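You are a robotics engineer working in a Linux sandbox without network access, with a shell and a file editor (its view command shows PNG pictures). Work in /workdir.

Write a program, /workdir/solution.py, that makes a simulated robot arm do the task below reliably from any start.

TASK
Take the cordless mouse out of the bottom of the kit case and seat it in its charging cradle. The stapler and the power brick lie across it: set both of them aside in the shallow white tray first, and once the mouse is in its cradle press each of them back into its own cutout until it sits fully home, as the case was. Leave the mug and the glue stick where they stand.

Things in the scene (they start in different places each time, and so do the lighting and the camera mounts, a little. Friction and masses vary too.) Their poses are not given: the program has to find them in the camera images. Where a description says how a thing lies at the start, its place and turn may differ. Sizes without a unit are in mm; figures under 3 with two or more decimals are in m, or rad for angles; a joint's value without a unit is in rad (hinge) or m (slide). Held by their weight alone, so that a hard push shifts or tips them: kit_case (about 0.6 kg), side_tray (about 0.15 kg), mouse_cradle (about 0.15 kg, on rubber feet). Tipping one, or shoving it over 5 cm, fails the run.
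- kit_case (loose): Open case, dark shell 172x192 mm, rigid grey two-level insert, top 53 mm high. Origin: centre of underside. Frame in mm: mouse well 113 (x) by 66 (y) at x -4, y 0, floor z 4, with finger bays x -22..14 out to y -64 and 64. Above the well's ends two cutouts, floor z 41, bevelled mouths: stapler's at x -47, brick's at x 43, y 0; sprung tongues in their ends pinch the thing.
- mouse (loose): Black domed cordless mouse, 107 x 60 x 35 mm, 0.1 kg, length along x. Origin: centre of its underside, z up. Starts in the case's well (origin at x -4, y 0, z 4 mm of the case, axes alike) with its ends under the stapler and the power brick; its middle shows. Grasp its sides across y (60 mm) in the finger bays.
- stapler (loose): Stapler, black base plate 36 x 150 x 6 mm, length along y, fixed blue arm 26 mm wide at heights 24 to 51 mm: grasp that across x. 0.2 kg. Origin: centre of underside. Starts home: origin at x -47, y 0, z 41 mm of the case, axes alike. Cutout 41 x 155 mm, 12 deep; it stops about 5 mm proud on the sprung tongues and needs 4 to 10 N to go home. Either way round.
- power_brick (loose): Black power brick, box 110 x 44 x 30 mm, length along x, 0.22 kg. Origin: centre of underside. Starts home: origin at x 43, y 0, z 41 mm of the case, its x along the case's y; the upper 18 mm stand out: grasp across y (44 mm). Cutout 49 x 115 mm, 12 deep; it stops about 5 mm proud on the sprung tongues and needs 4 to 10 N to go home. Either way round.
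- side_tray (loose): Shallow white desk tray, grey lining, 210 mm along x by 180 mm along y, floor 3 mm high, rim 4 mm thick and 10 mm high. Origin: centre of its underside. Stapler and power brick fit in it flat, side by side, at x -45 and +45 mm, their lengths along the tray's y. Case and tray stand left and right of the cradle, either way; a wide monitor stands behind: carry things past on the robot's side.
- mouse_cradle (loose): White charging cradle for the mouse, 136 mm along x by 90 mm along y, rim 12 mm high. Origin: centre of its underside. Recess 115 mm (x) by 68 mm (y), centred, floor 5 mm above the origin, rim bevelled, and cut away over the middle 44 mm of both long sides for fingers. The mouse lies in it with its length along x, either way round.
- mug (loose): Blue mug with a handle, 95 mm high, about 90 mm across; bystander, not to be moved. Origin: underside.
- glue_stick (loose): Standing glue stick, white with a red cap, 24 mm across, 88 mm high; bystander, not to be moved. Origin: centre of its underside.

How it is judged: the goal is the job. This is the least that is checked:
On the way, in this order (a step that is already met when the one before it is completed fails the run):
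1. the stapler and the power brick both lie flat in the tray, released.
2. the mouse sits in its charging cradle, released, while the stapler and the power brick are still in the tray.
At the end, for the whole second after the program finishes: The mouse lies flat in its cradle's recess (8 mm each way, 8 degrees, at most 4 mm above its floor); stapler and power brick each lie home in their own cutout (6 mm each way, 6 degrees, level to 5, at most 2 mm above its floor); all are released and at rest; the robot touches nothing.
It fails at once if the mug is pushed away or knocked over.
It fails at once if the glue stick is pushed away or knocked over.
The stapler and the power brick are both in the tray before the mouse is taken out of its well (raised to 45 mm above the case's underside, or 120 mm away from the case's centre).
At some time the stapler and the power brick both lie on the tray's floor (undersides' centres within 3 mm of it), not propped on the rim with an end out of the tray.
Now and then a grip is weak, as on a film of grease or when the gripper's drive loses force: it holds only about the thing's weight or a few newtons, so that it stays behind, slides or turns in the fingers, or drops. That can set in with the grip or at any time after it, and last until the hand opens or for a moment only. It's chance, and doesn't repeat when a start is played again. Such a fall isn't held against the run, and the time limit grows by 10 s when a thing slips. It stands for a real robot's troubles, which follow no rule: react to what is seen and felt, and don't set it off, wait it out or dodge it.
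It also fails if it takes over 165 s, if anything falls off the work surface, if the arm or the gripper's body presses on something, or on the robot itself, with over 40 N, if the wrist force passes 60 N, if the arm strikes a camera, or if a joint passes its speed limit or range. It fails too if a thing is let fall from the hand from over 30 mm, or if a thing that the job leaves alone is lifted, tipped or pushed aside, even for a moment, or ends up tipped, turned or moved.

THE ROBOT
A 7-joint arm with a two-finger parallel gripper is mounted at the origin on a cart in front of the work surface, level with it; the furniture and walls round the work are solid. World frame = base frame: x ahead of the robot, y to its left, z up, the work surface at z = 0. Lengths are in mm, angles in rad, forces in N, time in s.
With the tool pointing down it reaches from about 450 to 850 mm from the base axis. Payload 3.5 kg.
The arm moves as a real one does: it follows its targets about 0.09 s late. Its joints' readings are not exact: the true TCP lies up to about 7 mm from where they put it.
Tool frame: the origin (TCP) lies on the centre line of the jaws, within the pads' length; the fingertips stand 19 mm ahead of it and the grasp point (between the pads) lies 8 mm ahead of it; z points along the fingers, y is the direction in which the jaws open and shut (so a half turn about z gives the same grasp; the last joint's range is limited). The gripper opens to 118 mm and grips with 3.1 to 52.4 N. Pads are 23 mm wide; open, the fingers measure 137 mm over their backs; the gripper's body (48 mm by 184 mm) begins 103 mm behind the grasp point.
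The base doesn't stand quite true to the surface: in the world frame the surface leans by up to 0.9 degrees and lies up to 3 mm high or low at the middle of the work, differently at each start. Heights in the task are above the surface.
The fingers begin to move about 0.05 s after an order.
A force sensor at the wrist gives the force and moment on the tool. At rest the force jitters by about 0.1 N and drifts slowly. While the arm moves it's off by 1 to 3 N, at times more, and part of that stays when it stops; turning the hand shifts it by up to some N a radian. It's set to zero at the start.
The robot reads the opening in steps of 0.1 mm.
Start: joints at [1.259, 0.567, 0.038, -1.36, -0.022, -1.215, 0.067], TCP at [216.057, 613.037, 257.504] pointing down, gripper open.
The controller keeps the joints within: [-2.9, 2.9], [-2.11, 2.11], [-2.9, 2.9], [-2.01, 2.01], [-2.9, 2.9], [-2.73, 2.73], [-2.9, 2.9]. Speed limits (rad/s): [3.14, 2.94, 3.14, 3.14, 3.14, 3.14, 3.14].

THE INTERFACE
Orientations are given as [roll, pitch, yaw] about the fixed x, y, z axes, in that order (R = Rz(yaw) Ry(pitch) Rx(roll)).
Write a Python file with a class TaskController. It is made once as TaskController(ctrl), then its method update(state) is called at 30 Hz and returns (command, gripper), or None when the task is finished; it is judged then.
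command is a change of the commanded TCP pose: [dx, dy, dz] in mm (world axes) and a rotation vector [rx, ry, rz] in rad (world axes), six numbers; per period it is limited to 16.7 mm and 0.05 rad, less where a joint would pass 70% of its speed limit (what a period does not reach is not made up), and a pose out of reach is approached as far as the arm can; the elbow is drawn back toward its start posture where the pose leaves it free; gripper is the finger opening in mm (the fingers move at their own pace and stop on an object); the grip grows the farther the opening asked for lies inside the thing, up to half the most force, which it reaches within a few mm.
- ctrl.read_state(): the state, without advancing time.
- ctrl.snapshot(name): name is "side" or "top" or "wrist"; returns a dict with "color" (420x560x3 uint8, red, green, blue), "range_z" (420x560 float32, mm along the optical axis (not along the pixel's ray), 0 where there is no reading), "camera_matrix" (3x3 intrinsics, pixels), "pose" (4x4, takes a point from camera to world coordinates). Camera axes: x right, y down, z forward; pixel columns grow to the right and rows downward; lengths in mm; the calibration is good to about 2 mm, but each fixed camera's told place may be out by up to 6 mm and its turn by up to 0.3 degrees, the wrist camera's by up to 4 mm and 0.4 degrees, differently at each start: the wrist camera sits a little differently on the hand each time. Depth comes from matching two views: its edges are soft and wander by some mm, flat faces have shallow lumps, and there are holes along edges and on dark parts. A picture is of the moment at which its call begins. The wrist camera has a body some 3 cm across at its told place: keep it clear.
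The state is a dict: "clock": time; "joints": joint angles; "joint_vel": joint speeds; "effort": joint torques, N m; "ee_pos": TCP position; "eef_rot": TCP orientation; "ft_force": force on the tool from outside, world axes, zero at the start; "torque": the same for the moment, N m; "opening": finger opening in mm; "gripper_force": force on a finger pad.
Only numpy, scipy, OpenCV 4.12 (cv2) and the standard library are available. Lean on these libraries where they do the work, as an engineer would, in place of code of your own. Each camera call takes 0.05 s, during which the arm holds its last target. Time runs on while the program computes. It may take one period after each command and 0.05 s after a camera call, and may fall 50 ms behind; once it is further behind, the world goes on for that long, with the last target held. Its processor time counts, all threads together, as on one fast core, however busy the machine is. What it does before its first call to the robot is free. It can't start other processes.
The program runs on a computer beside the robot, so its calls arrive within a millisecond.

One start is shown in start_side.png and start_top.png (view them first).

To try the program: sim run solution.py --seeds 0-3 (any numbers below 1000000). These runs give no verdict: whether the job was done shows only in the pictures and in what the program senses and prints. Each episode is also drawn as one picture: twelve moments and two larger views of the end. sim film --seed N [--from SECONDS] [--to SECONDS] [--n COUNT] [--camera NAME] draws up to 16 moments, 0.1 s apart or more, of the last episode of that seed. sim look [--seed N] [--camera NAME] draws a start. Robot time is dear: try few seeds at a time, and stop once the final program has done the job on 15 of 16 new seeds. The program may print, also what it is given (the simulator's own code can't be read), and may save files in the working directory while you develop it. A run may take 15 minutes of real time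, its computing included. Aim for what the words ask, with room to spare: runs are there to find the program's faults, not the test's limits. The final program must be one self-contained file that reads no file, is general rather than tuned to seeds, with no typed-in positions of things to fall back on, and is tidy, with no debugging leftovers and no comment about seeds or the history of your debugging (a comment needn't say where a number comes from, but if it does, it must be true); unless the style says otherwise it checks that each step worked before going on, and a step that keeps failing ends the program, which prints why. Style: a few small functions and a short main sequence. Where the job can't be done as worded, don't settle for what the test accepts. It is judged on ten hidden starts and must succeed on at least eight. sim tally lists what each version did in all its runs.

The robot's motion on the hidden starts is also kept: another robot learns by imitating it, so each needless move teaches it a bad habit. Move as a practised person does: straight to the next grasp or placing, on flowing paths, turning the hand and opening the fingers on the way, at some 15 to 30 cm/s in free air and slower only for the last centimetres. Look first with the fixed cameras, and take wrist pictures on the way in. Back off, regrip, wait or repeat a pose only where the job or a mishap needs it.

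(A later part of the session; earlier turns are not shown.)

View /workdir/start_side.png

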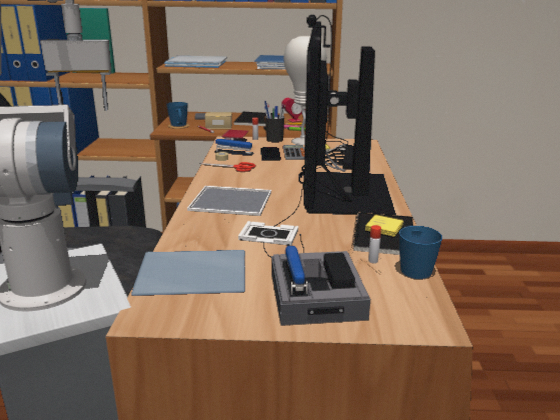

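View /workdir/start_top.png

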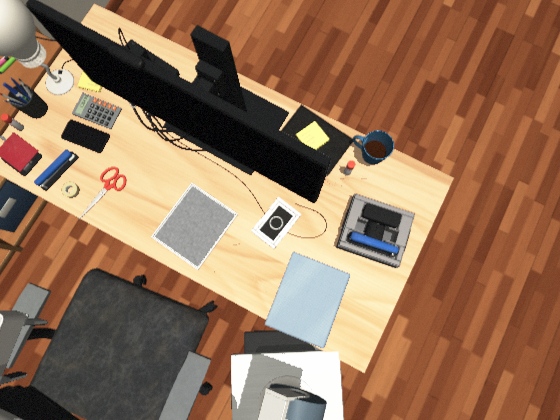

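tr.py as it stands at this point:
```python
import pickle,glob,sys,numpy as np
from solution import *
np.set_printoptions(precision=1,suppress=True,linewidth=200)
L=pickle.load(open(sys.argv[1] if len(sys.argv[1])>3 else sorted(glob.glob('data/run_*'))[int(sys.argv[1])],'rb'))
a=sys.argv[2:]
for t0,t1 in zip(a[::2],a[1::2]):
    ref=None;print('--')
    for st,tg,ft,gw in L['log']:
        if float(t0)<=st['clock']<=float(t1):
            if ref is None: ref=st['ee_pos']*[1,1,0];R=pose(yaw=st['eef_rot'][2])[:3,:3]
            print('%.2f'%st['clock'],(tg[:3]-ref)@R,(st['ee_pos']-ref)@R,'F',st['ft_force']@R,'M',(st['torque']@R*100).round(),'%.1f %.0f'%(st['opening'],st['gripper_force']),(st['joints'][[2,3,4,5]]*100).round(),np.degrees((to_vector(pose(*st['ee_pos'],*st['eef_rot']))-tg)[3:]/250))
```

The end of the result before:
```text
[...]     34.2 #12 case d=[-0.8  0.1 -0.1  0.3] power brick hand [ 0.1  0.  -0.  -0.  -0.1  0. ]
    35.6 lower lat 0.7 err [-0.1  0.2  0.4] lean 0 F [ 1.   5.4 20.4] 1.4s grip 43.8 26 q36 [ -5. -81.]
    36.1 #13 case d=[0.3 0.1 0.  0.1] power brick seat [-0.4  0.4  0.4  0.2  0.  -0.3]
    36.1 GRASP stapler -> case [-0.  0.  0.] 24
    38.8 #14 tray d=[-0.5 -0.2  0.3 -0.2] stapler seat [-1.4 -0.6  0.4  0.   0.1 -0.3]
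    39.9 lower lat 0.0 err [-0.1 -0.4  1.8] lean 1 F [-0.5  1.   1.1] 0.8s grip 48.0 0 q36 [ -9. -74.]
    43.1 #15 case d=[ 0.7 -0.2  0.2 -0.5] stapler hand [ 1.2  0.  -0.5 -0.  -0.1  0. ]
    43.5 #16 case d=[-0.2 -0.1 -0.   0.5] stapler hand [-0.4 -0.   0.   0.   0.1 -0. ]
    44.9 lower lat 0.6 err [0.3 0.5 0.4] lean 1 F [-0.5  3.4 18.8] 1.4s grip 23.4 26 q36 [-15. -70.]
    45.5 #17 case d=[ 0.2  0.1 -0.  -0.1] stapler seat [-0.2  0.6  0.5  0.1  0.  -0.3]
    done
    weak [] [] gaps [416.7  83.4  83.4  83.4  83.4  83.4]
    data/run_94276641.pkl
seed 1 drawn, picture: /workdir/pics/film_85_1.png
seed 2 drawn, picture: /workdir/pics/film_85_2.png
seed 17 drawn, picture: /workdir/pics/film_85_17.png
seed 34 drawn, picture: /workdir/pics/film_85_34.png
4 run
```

View /workdir/pics/a.png

```bash
cd /workdir && python3 tr.py data/run_58491692.pkl 21.0 23.2; grep -A40 '^seed 34' runs.txt | tail -42
```

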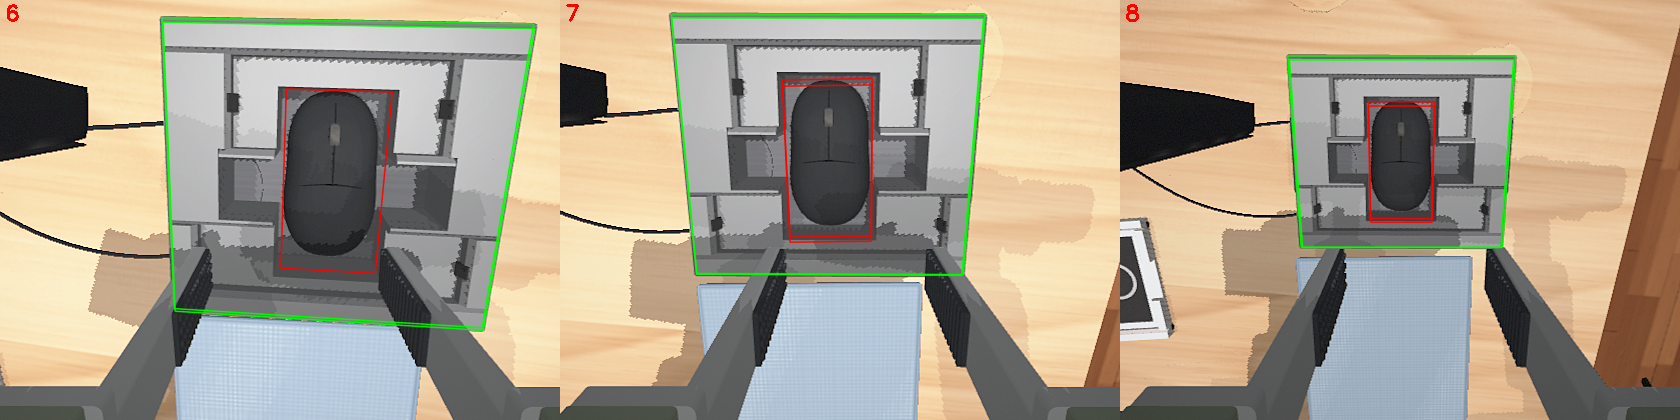

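```text
--
21.00 [-0.4 -0.4 64.1] [ 0.   0.  71.1] F [-0.4  0.1  0. ] M [-6.  1. -1.] 82.1 0 [ -35. -179.   44.  -73.] [-0. -0.  0.]
21.03 [-0.4 -0.4 60.3] [ 0.1 -0.  70.3] F [-0.1  0.7  0.2] M [-6.  1.  1.] 82.1 0 [ -34. -179.   44.  -73.] [ 0.  -0.1 -0. ]
21.07 [-0.4 -0.4 56.3] [ 0.3 -0.1 69.1] F [-0.7  0.9  1.1] M [-4.  1.  1.] 82.1 0 [ -34. -179.   44.  -72.] [ 0.  -0.2 -0. ]
21.10 [-0.4 -0.4 52.3] [ 0.6 -0.3 67.1] F [-0.   1.2  0.6] M [-4. -1.  0.] 82.1 0 [ -34. -179.   44.  -72.] [ 0.  -0.2 -0.1]
21.13 [-0.4 -0.4 48.3] [ 0.6 -0.6 64.1] F [0.8 1.5 1.1] M [-5. -1. -0.] 82.1 0 [ -33. -180.   44.  -71.] [-0.  -0.3 -0.1]
21.17 [-0.4 -0.4 44.3] [ 0.4 -1.  60.4] F [-0.8  1.1  0.2] M [-6. -1.  0.] 82.1 0 [ -33. -180.   44.  -70.] [-0.1 -0.2  0. ]
21.20 [-0.4 -0.4 41. ] [-0.  -1.4 56.2] F [-0.6 -0.1  0.3] M [-5.  0. -1.] 82.1 0 [ -32. -180.   44.  -69.] [-0.1 -0.2  0.1]
21.23 [-0.4 -0.4 38.5] [-0.5 -1.5 51.7] F [ 0.4  0.8 -0. ] M [-7. -0.  0.] 82.1 0 [ -32. -180.   44.  -68.] [-0.2 -0.1  0.2]
21.27 [-0.4 -0.4 36.6] [-0.9 -1.4 47.2] F [1.1 0.6 0. ] M [-7. -1. -0.] 82.1 0 [ -31. -181.   44.  -68.] [-0.1  0.   0.1]
21.30 [-0.4 -0.4 35.1] [-1.3 -1.2 43.1] F [ 0.7  1.  -1. ] M [-6. -1.  0.] 82.1 0 [ -31. -181.   44.  -67.] [-0.1  0.1  0.1]
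21.33 [-0.4 -0.4 33.9] [-1.7 -1.  39.7] F [ 0.   0.2 -1.3] M [-6.  0.  0.] 82.1 0 [ -31. -181.   44.  -66.] [-0.1  0.2  0.1]
21.37 [-0.4 -0.4 33.1] [-2. -1. 37.] F [-0. -0. -1.] M [-6.  1.  0.] 82.1 0 [ -30. -181.   45.  -66.] [-0.1  0.2  0. ]
21.40 [-0.4 -0.4 32.4] [-2.  -0.9 35. ] F [ 0.2  0.4 -0.1] M [-5. -0.  0.] 82.1 0 [ -30. -181.   45.  -66.] [-0.   0.3  0. ]
21.43 [-0.4 -0.4 31.9] [-2.  -1.  33.7] F [-0.3  0.5 -0.3] M [-5.  1.  1.] 82.1 0 [ -30. -181.   45.  -65.] [-0.   0.2 -0. ]
21.47 [-0.4 -0.4 31.5] [-1.8 -1.  32.9] F [-0.   0.5 -0.3] M [-6. -0.  1.] 82.1 0 [ -30. -181.   45.  -65.] [-0.   0.2 -0. ]
21.50 [-0.4 -0.4 31.2] [-1.4 -0.9 32.4] F [ 0.2  0.4 -0.6] M [-7.  0.  0.] 82.1 0 [ -29. -181.   45.  -65.] [ 0.   0.1 -0.1]
21.53 [-0.4 -0.4 31. ] [-1.  -0.8 32.1] F [ 0.1  0.6 -0.4] M [-6. -1.  0.] 82.1 0 [ -29. -181.   45.  -65.] [ 0.   0.1 -0.1]
21.57 [-0.4 -0.4 30.8] [-0.7 -0.7 31.9] F [ 0.2  0.6 -0.2] M [-6. -1.  1.] 82.1 0 [ -29. -181.   45.  -65.] [ 0.   0.  -0.1]
21.60 [-0.4 -0.4 30.6] [-0.5 -0.5 31.7] F [ 0.3  0.9 -0.3] M [-6. -0.  1.] 82.1 0 [ -29. -181.   45.  -64.] [ 0.1 -0.  -0.1]
21.63 [-0.4 -0.4 30.5] [-0.5 -0.2 31.5] F [ 0.3  0.7 -0.3] M [-6. -0.  0.] 82.1 0 [ -29. -181.   45.  -64.] [ 0.1 -0.  -0. ]
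21.67 [-0.4 -0.4 30.3] [-0.4  0.  31.3] F [ 0.1  0.4 -0.1] M [-6.  0.  1.] 82.1 0 [ -29. -181.   45.  -64.] [ 0.1 -0.1 -0. ]
21.70 [-0.4 -0.4 30.1] [-0.4  0.2 31.1] F [ 0.1  0.7 -0.5] M [-6.  1.  1.] 82.1 0 [ -29. -182.   45.  -64.] [ 0.1 -0.1 -0. ]
21.73 [-0.4 -0.4 30.1] [-0.4  0.4 31. ] F [-0.2  0.7 -0.8] M [-6.  1.  1.] 82.1 0 [ -29. -182.   45.  -64.] [ 0.2 -0.1 -0.1]
21.77 [-0.4 -0.4 30.1] [-0.4  0.6 30.8] F [-0.3  0.4 -0.6] M [-6.  1.  1.] 82.1 0 [ -29. -182.   45.  -64.] [ 0.2 -0.1 -0.1]
21.80 [-0.4 -0.4 30.1] [-0.4  0.7 30.7] F [-0.1  0.7 -0.3] M [-5.  0.  1.] 81.1 0 [ -29. -182.   45.  -64.] [ 0.2 -0.1 -0.2]
21.83 [-0.4 -0.4 30.1] [-0.4  0.6 30.6] F [-0.   0.6 -0.1] M [-6.  0.  0.] 77.0 0 [ -28. -182.   45.  -64.] [ 0.1 -0.1 -0.1]
21.87 [-0.4 -0.4 30.1] [-0.5  0.4 30.5] F [-0.1  0.3 -0.2] M [-5.  0.  1.] 71.0 0 [ -28. -182.   44.  -64.] [ 0.1 -0.  -0.1]
21.90 [-0.4 -0.4 30.1] [-0.6  0.3 30.4] F [-0.4  0.4 -0.3] M [-5. -0.  1.] 64.1 0 [ -28. -182.   44.  -64.] [ 0.1 -0.  -0.1]
21.93 [-0.4 -0.4 30.1] [-0.6  0.2 30.2] F [-0.6  0.5  0.6] M [-4.  4.  1.] 57.7 27 [ -28. -182.   44.  -64.] [ 0.1  0.  -0.1]
21.97 [-0.4 -0.4 31.2] [-0.6  0.2 30.2] F [-0.3  1.5  5. ] M [17.  8. -1.] 57.4 26 [ -28. -182.   44.  -64.] [ 0.1  0.  -0.1]
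22.00 [-0.4 -0.4 33.2] [-0.6  0.2 30.1] F [-0.4  1.9  8.8] M [33. 17. -3.] 57.3 26 [ -28. -182.   44.  -64.] [ 0.1  0.  -0.1]
22.03 [-0.4 -0.4 35.2] [-0.6  0.2 30.1] F [-0.3  3.3 11.8] M [62. 18. -1.] 57.3 26 [ -28. -182.   44.  -64.] [ 0.1  0.  -0.1]
22.07 [-0.4 -0.4 37.2] [-0.7  0.  30.1] F [1.  2.7 7.5] M [45. -2.  0.] 57.3 26 [ -28. -182.   44.  -64.] [ 0.   0.1 -0.1]
22.10 [-0.4 -0.4 40.3] [-0.6 -0.4 30.4] F [-0.6  0.1 -2.3] M [-11.   6.   1.] 57.3 25 [ -28. -182.   43.  -64.] [-0.1  0.1 -0.1]
22.13 [-0.4 -0.4 44.6] [-0.3 -0.7 31.3] F [1.1 0.5 1.5] M [13. -9. -1.] 57.3 11 [ -28. -182.   43.  -64.] [-0.1  0.  -0.1]
22.17 [-0.4 -0.4 49.6] [-0.9 -0.8 32.8] F [ 1.1 -0.3  0.7] M [ -4. -10.  -1.] 57.1 4 [ -28. -182.   43.  -64.] [-0.1  0.1 -0.1]
22.20 [-0.4 -0.4 54.6] [-1.9 -0.6 35.1] F [-0.2 -0.5  0.9] M [-13.  -4.  -1.] 55.6 4 [ -28. -182.   43.  -65.] [-0.   0.2 -0.1]
22.23 [-0.4 -0.4 59.6] [-3.2 -0.3 38.4] F [0.4 0.4 0.4] M [-10.  -4.  -1.] 53.7 3 [ -28. -182.   42.  -66.] [ 0.   0.4 -0.1]
22.27 [-0.4 -0.4 64.6] [-4.4 -0.3 42.7] F [0.3 1.6 0.8] M [-3. -1. -2.] 50.7 3 [ -28. -182.   42.  -67.] [ 0.1  0.5 -0.1]
22.30 [-0.4 -0.4 69.6] [-5.1 -0.5 47.8] F [-1.   2.4  1. ] M [8. 4. 1.] 46.2 3 [ -29. -182.   41.  -68.] [ 0.1  0.6 -0.2]
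22.33 [-0.4 -0.4 74. ] [-4.9 -0.8 53.6] F [-1.2  0.7 -2.5] M [-7.  3.  1.] 42.1 0 [ -29. -181.   41.  -69.] [ 0.1  0.5 -0.2]
22.37 [-0.4 -0.4 77.8] [-4.1 -1.1 59.6] F [-0.6  0.5 -0. ] M [-7. -0. -0.] 40.0 0 [ -29. -181.   40.  -70.] [ 0.1  0.4 -0.2]
22.40 [-0.4 -0.4 80.8] [-3.2 -1.3 65.5] F [-0.1 -0.3  0.3] M [-7. -1. -0.] 39.0 0 [ -30. -181.   40.  -71.] [ 0.1  0.3 -0.2]
22.43 [-0.4 -0.4 83. ] [-2.4 -1.3 71. ] F [ 0.4 -0.6  0.4] M [-7. -1. -0.] 38.5 0 [ -30. -180.   39.  -72.] [ 0.1  0.1 -0.2]
22.47 [-0.4 -0.4 84.5] [-1.7 -1.2 75.8] F [ 1.  -0.5  0.2] M [-6. -1. -0.] 38.2 0 [ -30. -180.   39.  -72.] [ 0.1  0.  -0.2]
22.50 [-0.4 -0.4 84.6] [-1.2 -1.  79.7] F [0.1 0.2 0.6] M [-6. -1.  0.] 38.1 0 [ -31. -180.   39.  -73.] [ 0.1 -0.  -0.1]
22.53 [-0.4 -0.4 86.1] [-0.9 -0.8 82.6] F [ 0.5 -0.1  1.2] M [-5. -1. -0.] 38.1 0 [ -31. -180.   38.  -74.] [ 0.1 -0.1 -0.1]
22.57 [-0.4 -0.4 86.1] [-0.7 -0.6 84.5] F [0.7 0.6 0.4] M [-4. -1.  0.] 38.1 0 [ -31. -179.   38.  -74.] [ 0.1 -0.1 -0.1]
22.60 [-0.4 -0.4 86.1] [-0.7 -0.6 85.7] F [0.7 1.5 0.4] M [-4. -1. -1.] 38.9 0 [ -31. -179.   38.  -74.] [ 0.1 -0.1 -0.1]
22.63 [-0.4 -0.4 86.1] [-0.8 -0.8 86.3] F [0.3 0.8 0.1] M [-5.  0.  0.] 43.0 0 [ -31. -179.   38.  -74.] [ 0.  -0.1 -0.1]
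22.67 [-0.4 -0.4 86.1] [-0.9 -1.1 86.6] F [0.2 0.6 0.1] M [-5.  0. -1.] 49.0 0 [ -31. -179.   38.  -74.] [-0.  -0.  -0.1]
22.70 [-0.4 -0.4 86.1] [-1.  -1.3 86.6] F [0.4 0.7 0.1] M [-6.  0.  0.] 55.9 0 [ -31. -179.   37.  -74.] [-0.1 -0.  -0.1]
22.73 [-0.4 -0.4 87.2] [-1.  -1.6 86.7] F [ 0.3  0.6 -0.2] M [-5.  0.  1.] 61.9 0 [ -31. -179.   37.  -74.] [-0.1 -0.  -0.1]
22.77 [-0.4 -0.4 89.4] [-1.  -1.9 86.7] F [0.6 0.8 0.1] M [-5. -0.  0.] 65.1 0 [ -31. -179.   37.  -74.] [-0.2 -0.  -0.1]
22.80 [-0.4 -0.4 92.7] [-1.  -2.  86.8] F [ 0.2  0.1 -0.4] M [-10.  -3.  -0.] 66.6 0 [ -31. -179.   37.  -74.] [-0.2  0.  -0.1]
22.83 [-0.4 -0.4 97.2] [-1.4 -1.7 87.2] F [-0.   0.4 -0.8] M [-7. -2.  0.] 67.3 0 [ -30. -179.   37.  -75.] [-0.2  0.1 -0.1]
22.87 [ -0.4  -0.4 102. ] [-2.  -1.3 88.4] F [ 0.2  0.1 -1.6] M [-5.  1. -1.] 67.7 0 [ -30. -179.   37.  -75.] [-0.2  0.2 -0.1]
22.90 [ -0.4  -0.4 106. ] [-2.2 -1.  90.9] F [ 0.4  0.5 -1.9] M [-4.  2.  1.] 68.0 0 [ -30. -179.   36.  -76.] [-0.2  0.3 -0.1]
22.93 [ -0.4  -0.4 109.4] [-2.1 -1.  94.4] F [ 0.2  0.3 -1.4] M [-8.  1. -0.] 68.0 0 [ -30. -179.   36.  -76.] [-0.1  0.3 -0.1]
22.97 [ -1.4  -0.8 112.6] [-1.7 -0.8 98.8] F [-0.5  0.4 -0.9] M [-4.  1.  1.] 68.1 0 [ -30. -179.   35.  -77.] [-0.   0.2 -0.1]
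23.00 [ -3.4  -1.7 115.5] [ -1.1  -0.7 103.4] F [ 0.5 -0.8 -0.7] M [-6. -1.  1.] 68.1 0 [ -30. -178.   35.  -78.] [ 0.1  0.1 -0.1]
23.03 [ -6.3  -2.8 118. ] [ -0.7  -0.5 107.7] F [ 0.8 -0.7 -0.9] M [-7. -4. -1.] 68.1 0 [ -30. -178.   35.  -79.] [ 0.3  0.  -0. ]
23.07 [-10.1  -4.4 120.3] [ -1.   -0.3 111.5] F [ 0.6 -0.8 -0.6] M [-8. -0. -1.] 68.1 0 [ -30. -178.   34.  -79.] [ 0.6 -0.1  0. ]
23.10 [-14.7  -6.3 122.4] [ -1.3  -0.1 115.2] F [-0.4  0.9  0. ] M [-2.  2.  1.] 68.1 0 [ -30. -178.   34.  -79.] [ 1.  -0.2  0.1]
23.13 [-18.6  -7.9 125. ] [ -1.5  -0.4 118.7] F [1.5 1.4 0.7] M [ -1. -10.  -0.] 68.1 0 [ -31. -178.   33.  -80.] [ 1.3 -0.4  0.1]
23.17 [-21.8  -9.2 127.4] [ -3.7  -1.7 121.6] F [1.6 1.3 1.2] M [ -2. -11.  -1.] 68.1 0 [ -31. -179.   33.  -80.] [ 1.4 -0.5  0.1]
23.20 [-24.3 -10.2 129.6] [ -7.9  -3.6 124. ] F [-0.4  1.3 -0.5] M [-5. -4. -1.] 68.1 0 [ -32. -180.   32.  -80.] [ 1.4 -0.5  0.1]
  printed:
    0.0 GRASP stapler -> tray [-0.  0.  0.] 24
    3.5 #0 case d=[ 1.8  4.3  1.4 -0.8] mon -0.4 stapler seat [ 0.6  0.   0.2 -0.   0.  -0. ]
    4.6 lower lat 0.0 err [-0.1  0.2  1.8] lean 0 F [ 0.4  0.6 -1. ] 0.9s grip 48.0 0 q36 [-22. -65.]
    7.3 #1 tray d=[ 3.7 -0.9  1.6 -3.2] stapler hand [ 0.2 -0.  -1.2  0.   0.   0. ]
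    8.6 lower lat 0.5 err [-0.5 -0.   0.9] lean 0 F [0.1 0.6 4.6] 0.8s grip 23.4 26 q36 [ -7. -86.]
    9.2 #2 tray d=[-0.5  0.5  0.3 -0.1] stapler seat [-1.5 -0.7  0.3  0.   0.1 -0.1]
    9.2 GRASP power brick -> tray [-0. -4. -0.] 44
    11.6 #3 case d=[-3.5  0.4 -0.3 -0.2] power brick seat [ 0.1 -0.4  0.2 -0.  -0.  -0.3]
    12.6 lower lat 0.0 err [0.1 0.3 1.6] lean 4 F [ 0.7 -0.2  0.2] 0.7s grip 68.0 0 q36 [-10. -76.]
    15.5 #4 tray d=[ 0.3 -0.3 -0.7  0. ] power brick hand [ 0.5  0.  -0.5  0.  -0.  -0. ]
    16.8 lower lat 0.5 err [-0.6  0.1  0.5] lean 4 F [-1.   0.1  6.6] 0.9s grip 43.8 26 q36 [ -3. -87.]
    17.3 #5 tray d=[-0.1  0.4  0.2  0.1] power brick seat [-1.2 -0.6  0.2  0.  -0.1  0.4]
    17.3 GRASP mouse -> cradle [4. 0. 0.] 58
    20.1 #6 case d=[-4.3 -0.3 -0.   0.1] mouse seat [ 1.7 -0.4  0.1 -0.   0.  -0. ]
    21.7 lower lat 1.7 err [0.  0.9 1.8] lean 4 F [-1.6  0.2 -1.7] 1.4s grip 82.1 0 q36 [-29. -64.]
    mouse: it slipped out of the fingers
    stopped: the mouse was not found lying upright
    weak [22.1] [22.3] gaps [350.   83.4  83.4  83.4  83.3  83.3]
    data/run_58491692.pkl
seed 1: ran (44.35 s, 0.25 s of it while the program computed)
  peaks (forces smoothed over 0.04 s; joint_speed as a share of its limit): {'wrist_N': 23.7, 'joint_speed': 0.47}
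  printed:
    0.0 GRASP stapler -> tray [-0.  0.  0.] 24
    2.4 #0 case d=[ 7.9 -9.9  6.2 -0.3] stapler seat [ 1.8 -0.  -0.1 -0.   0.1 -0.1]
    3.6 lower lat 0.0 err [0.  0.3 1.7] lean 0 F [ 0.4  0.5 -2.1] 0.9s grip 48.0 0 q36 [ -3. -78.]
    5.9 #1 tray d=[-4.3  2.2 -0.7 -2.6] stapler hand [-0.1  0.  -1.   0.  -0.  -0. ]
    7.5 lower lat 0.4 err [ 0.1  0.1 -0.3] lean 1 F [-3.   0.5  8.5] 1.1s grip 23.6 26 q36 [-19. -57.]
    8.2 #2 tray d=[ 0.4 -0.  -0.2  0. ] stapler seat [-0.5  0.8 -0.   0.   0.  -0.1]
    8.2 GRASP power brick -> tray [  0.  -4. -90.] 110
    10.2 #3 case d=[-4.  -0.6 -0.3  0.1] mon -5.2 power brick seat [-0.2 -0.5 -0.   0.   0.1  0.3]
    11.5 lower lat 0.3 err [-0.2 -0.1  1.8] lean 3 F [-1.1 -0.7  0. ] 1.0s grip 118.0 0 q36 [-29. -83.]
    13.8 #4 tray d=[-0.7  1.2  0.   0.2] power brick hand [ 0.  -0.4 -1.5 -0.2  0.   0. ]
    15.3 lower lat 0.4 err [-0.2 -0.3  0.1] lean 3 F [-3.   2.3 11.2] 1.1s grip 109.7 26 q36 [-24. -60.]
    15.8 #5 tray d=[ 0.2  0.2  0.1 -0.1] power brick seat [-0.8  0.3 -0.1 -0.2  0.1 -0.1]
    15.8 GRASP mouse -> cradle [-0.  0.  0.] 58
    17.7 #6 case d=[ 1.  -0.5  0.   0. ] mouse seat [-0.4  0.   0.1  0.   0.   0.1]
    19.4 lower lat 1.6 err [-0.1  0.1  1.7] lean 0 F [-0.5 -1.  -0.2] 1.5s grip 82.1 0 q36 [-11. -74.]
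    21.1 #7 cradle d=[-3.4  3.  -1.3 -0.3] mouse hand [ 0.5 -0.  -0.8  0.   0.6 -0. ]
--
seed 34 drawn, picture: /workdir/pics/film_85_34.png
4 run
```

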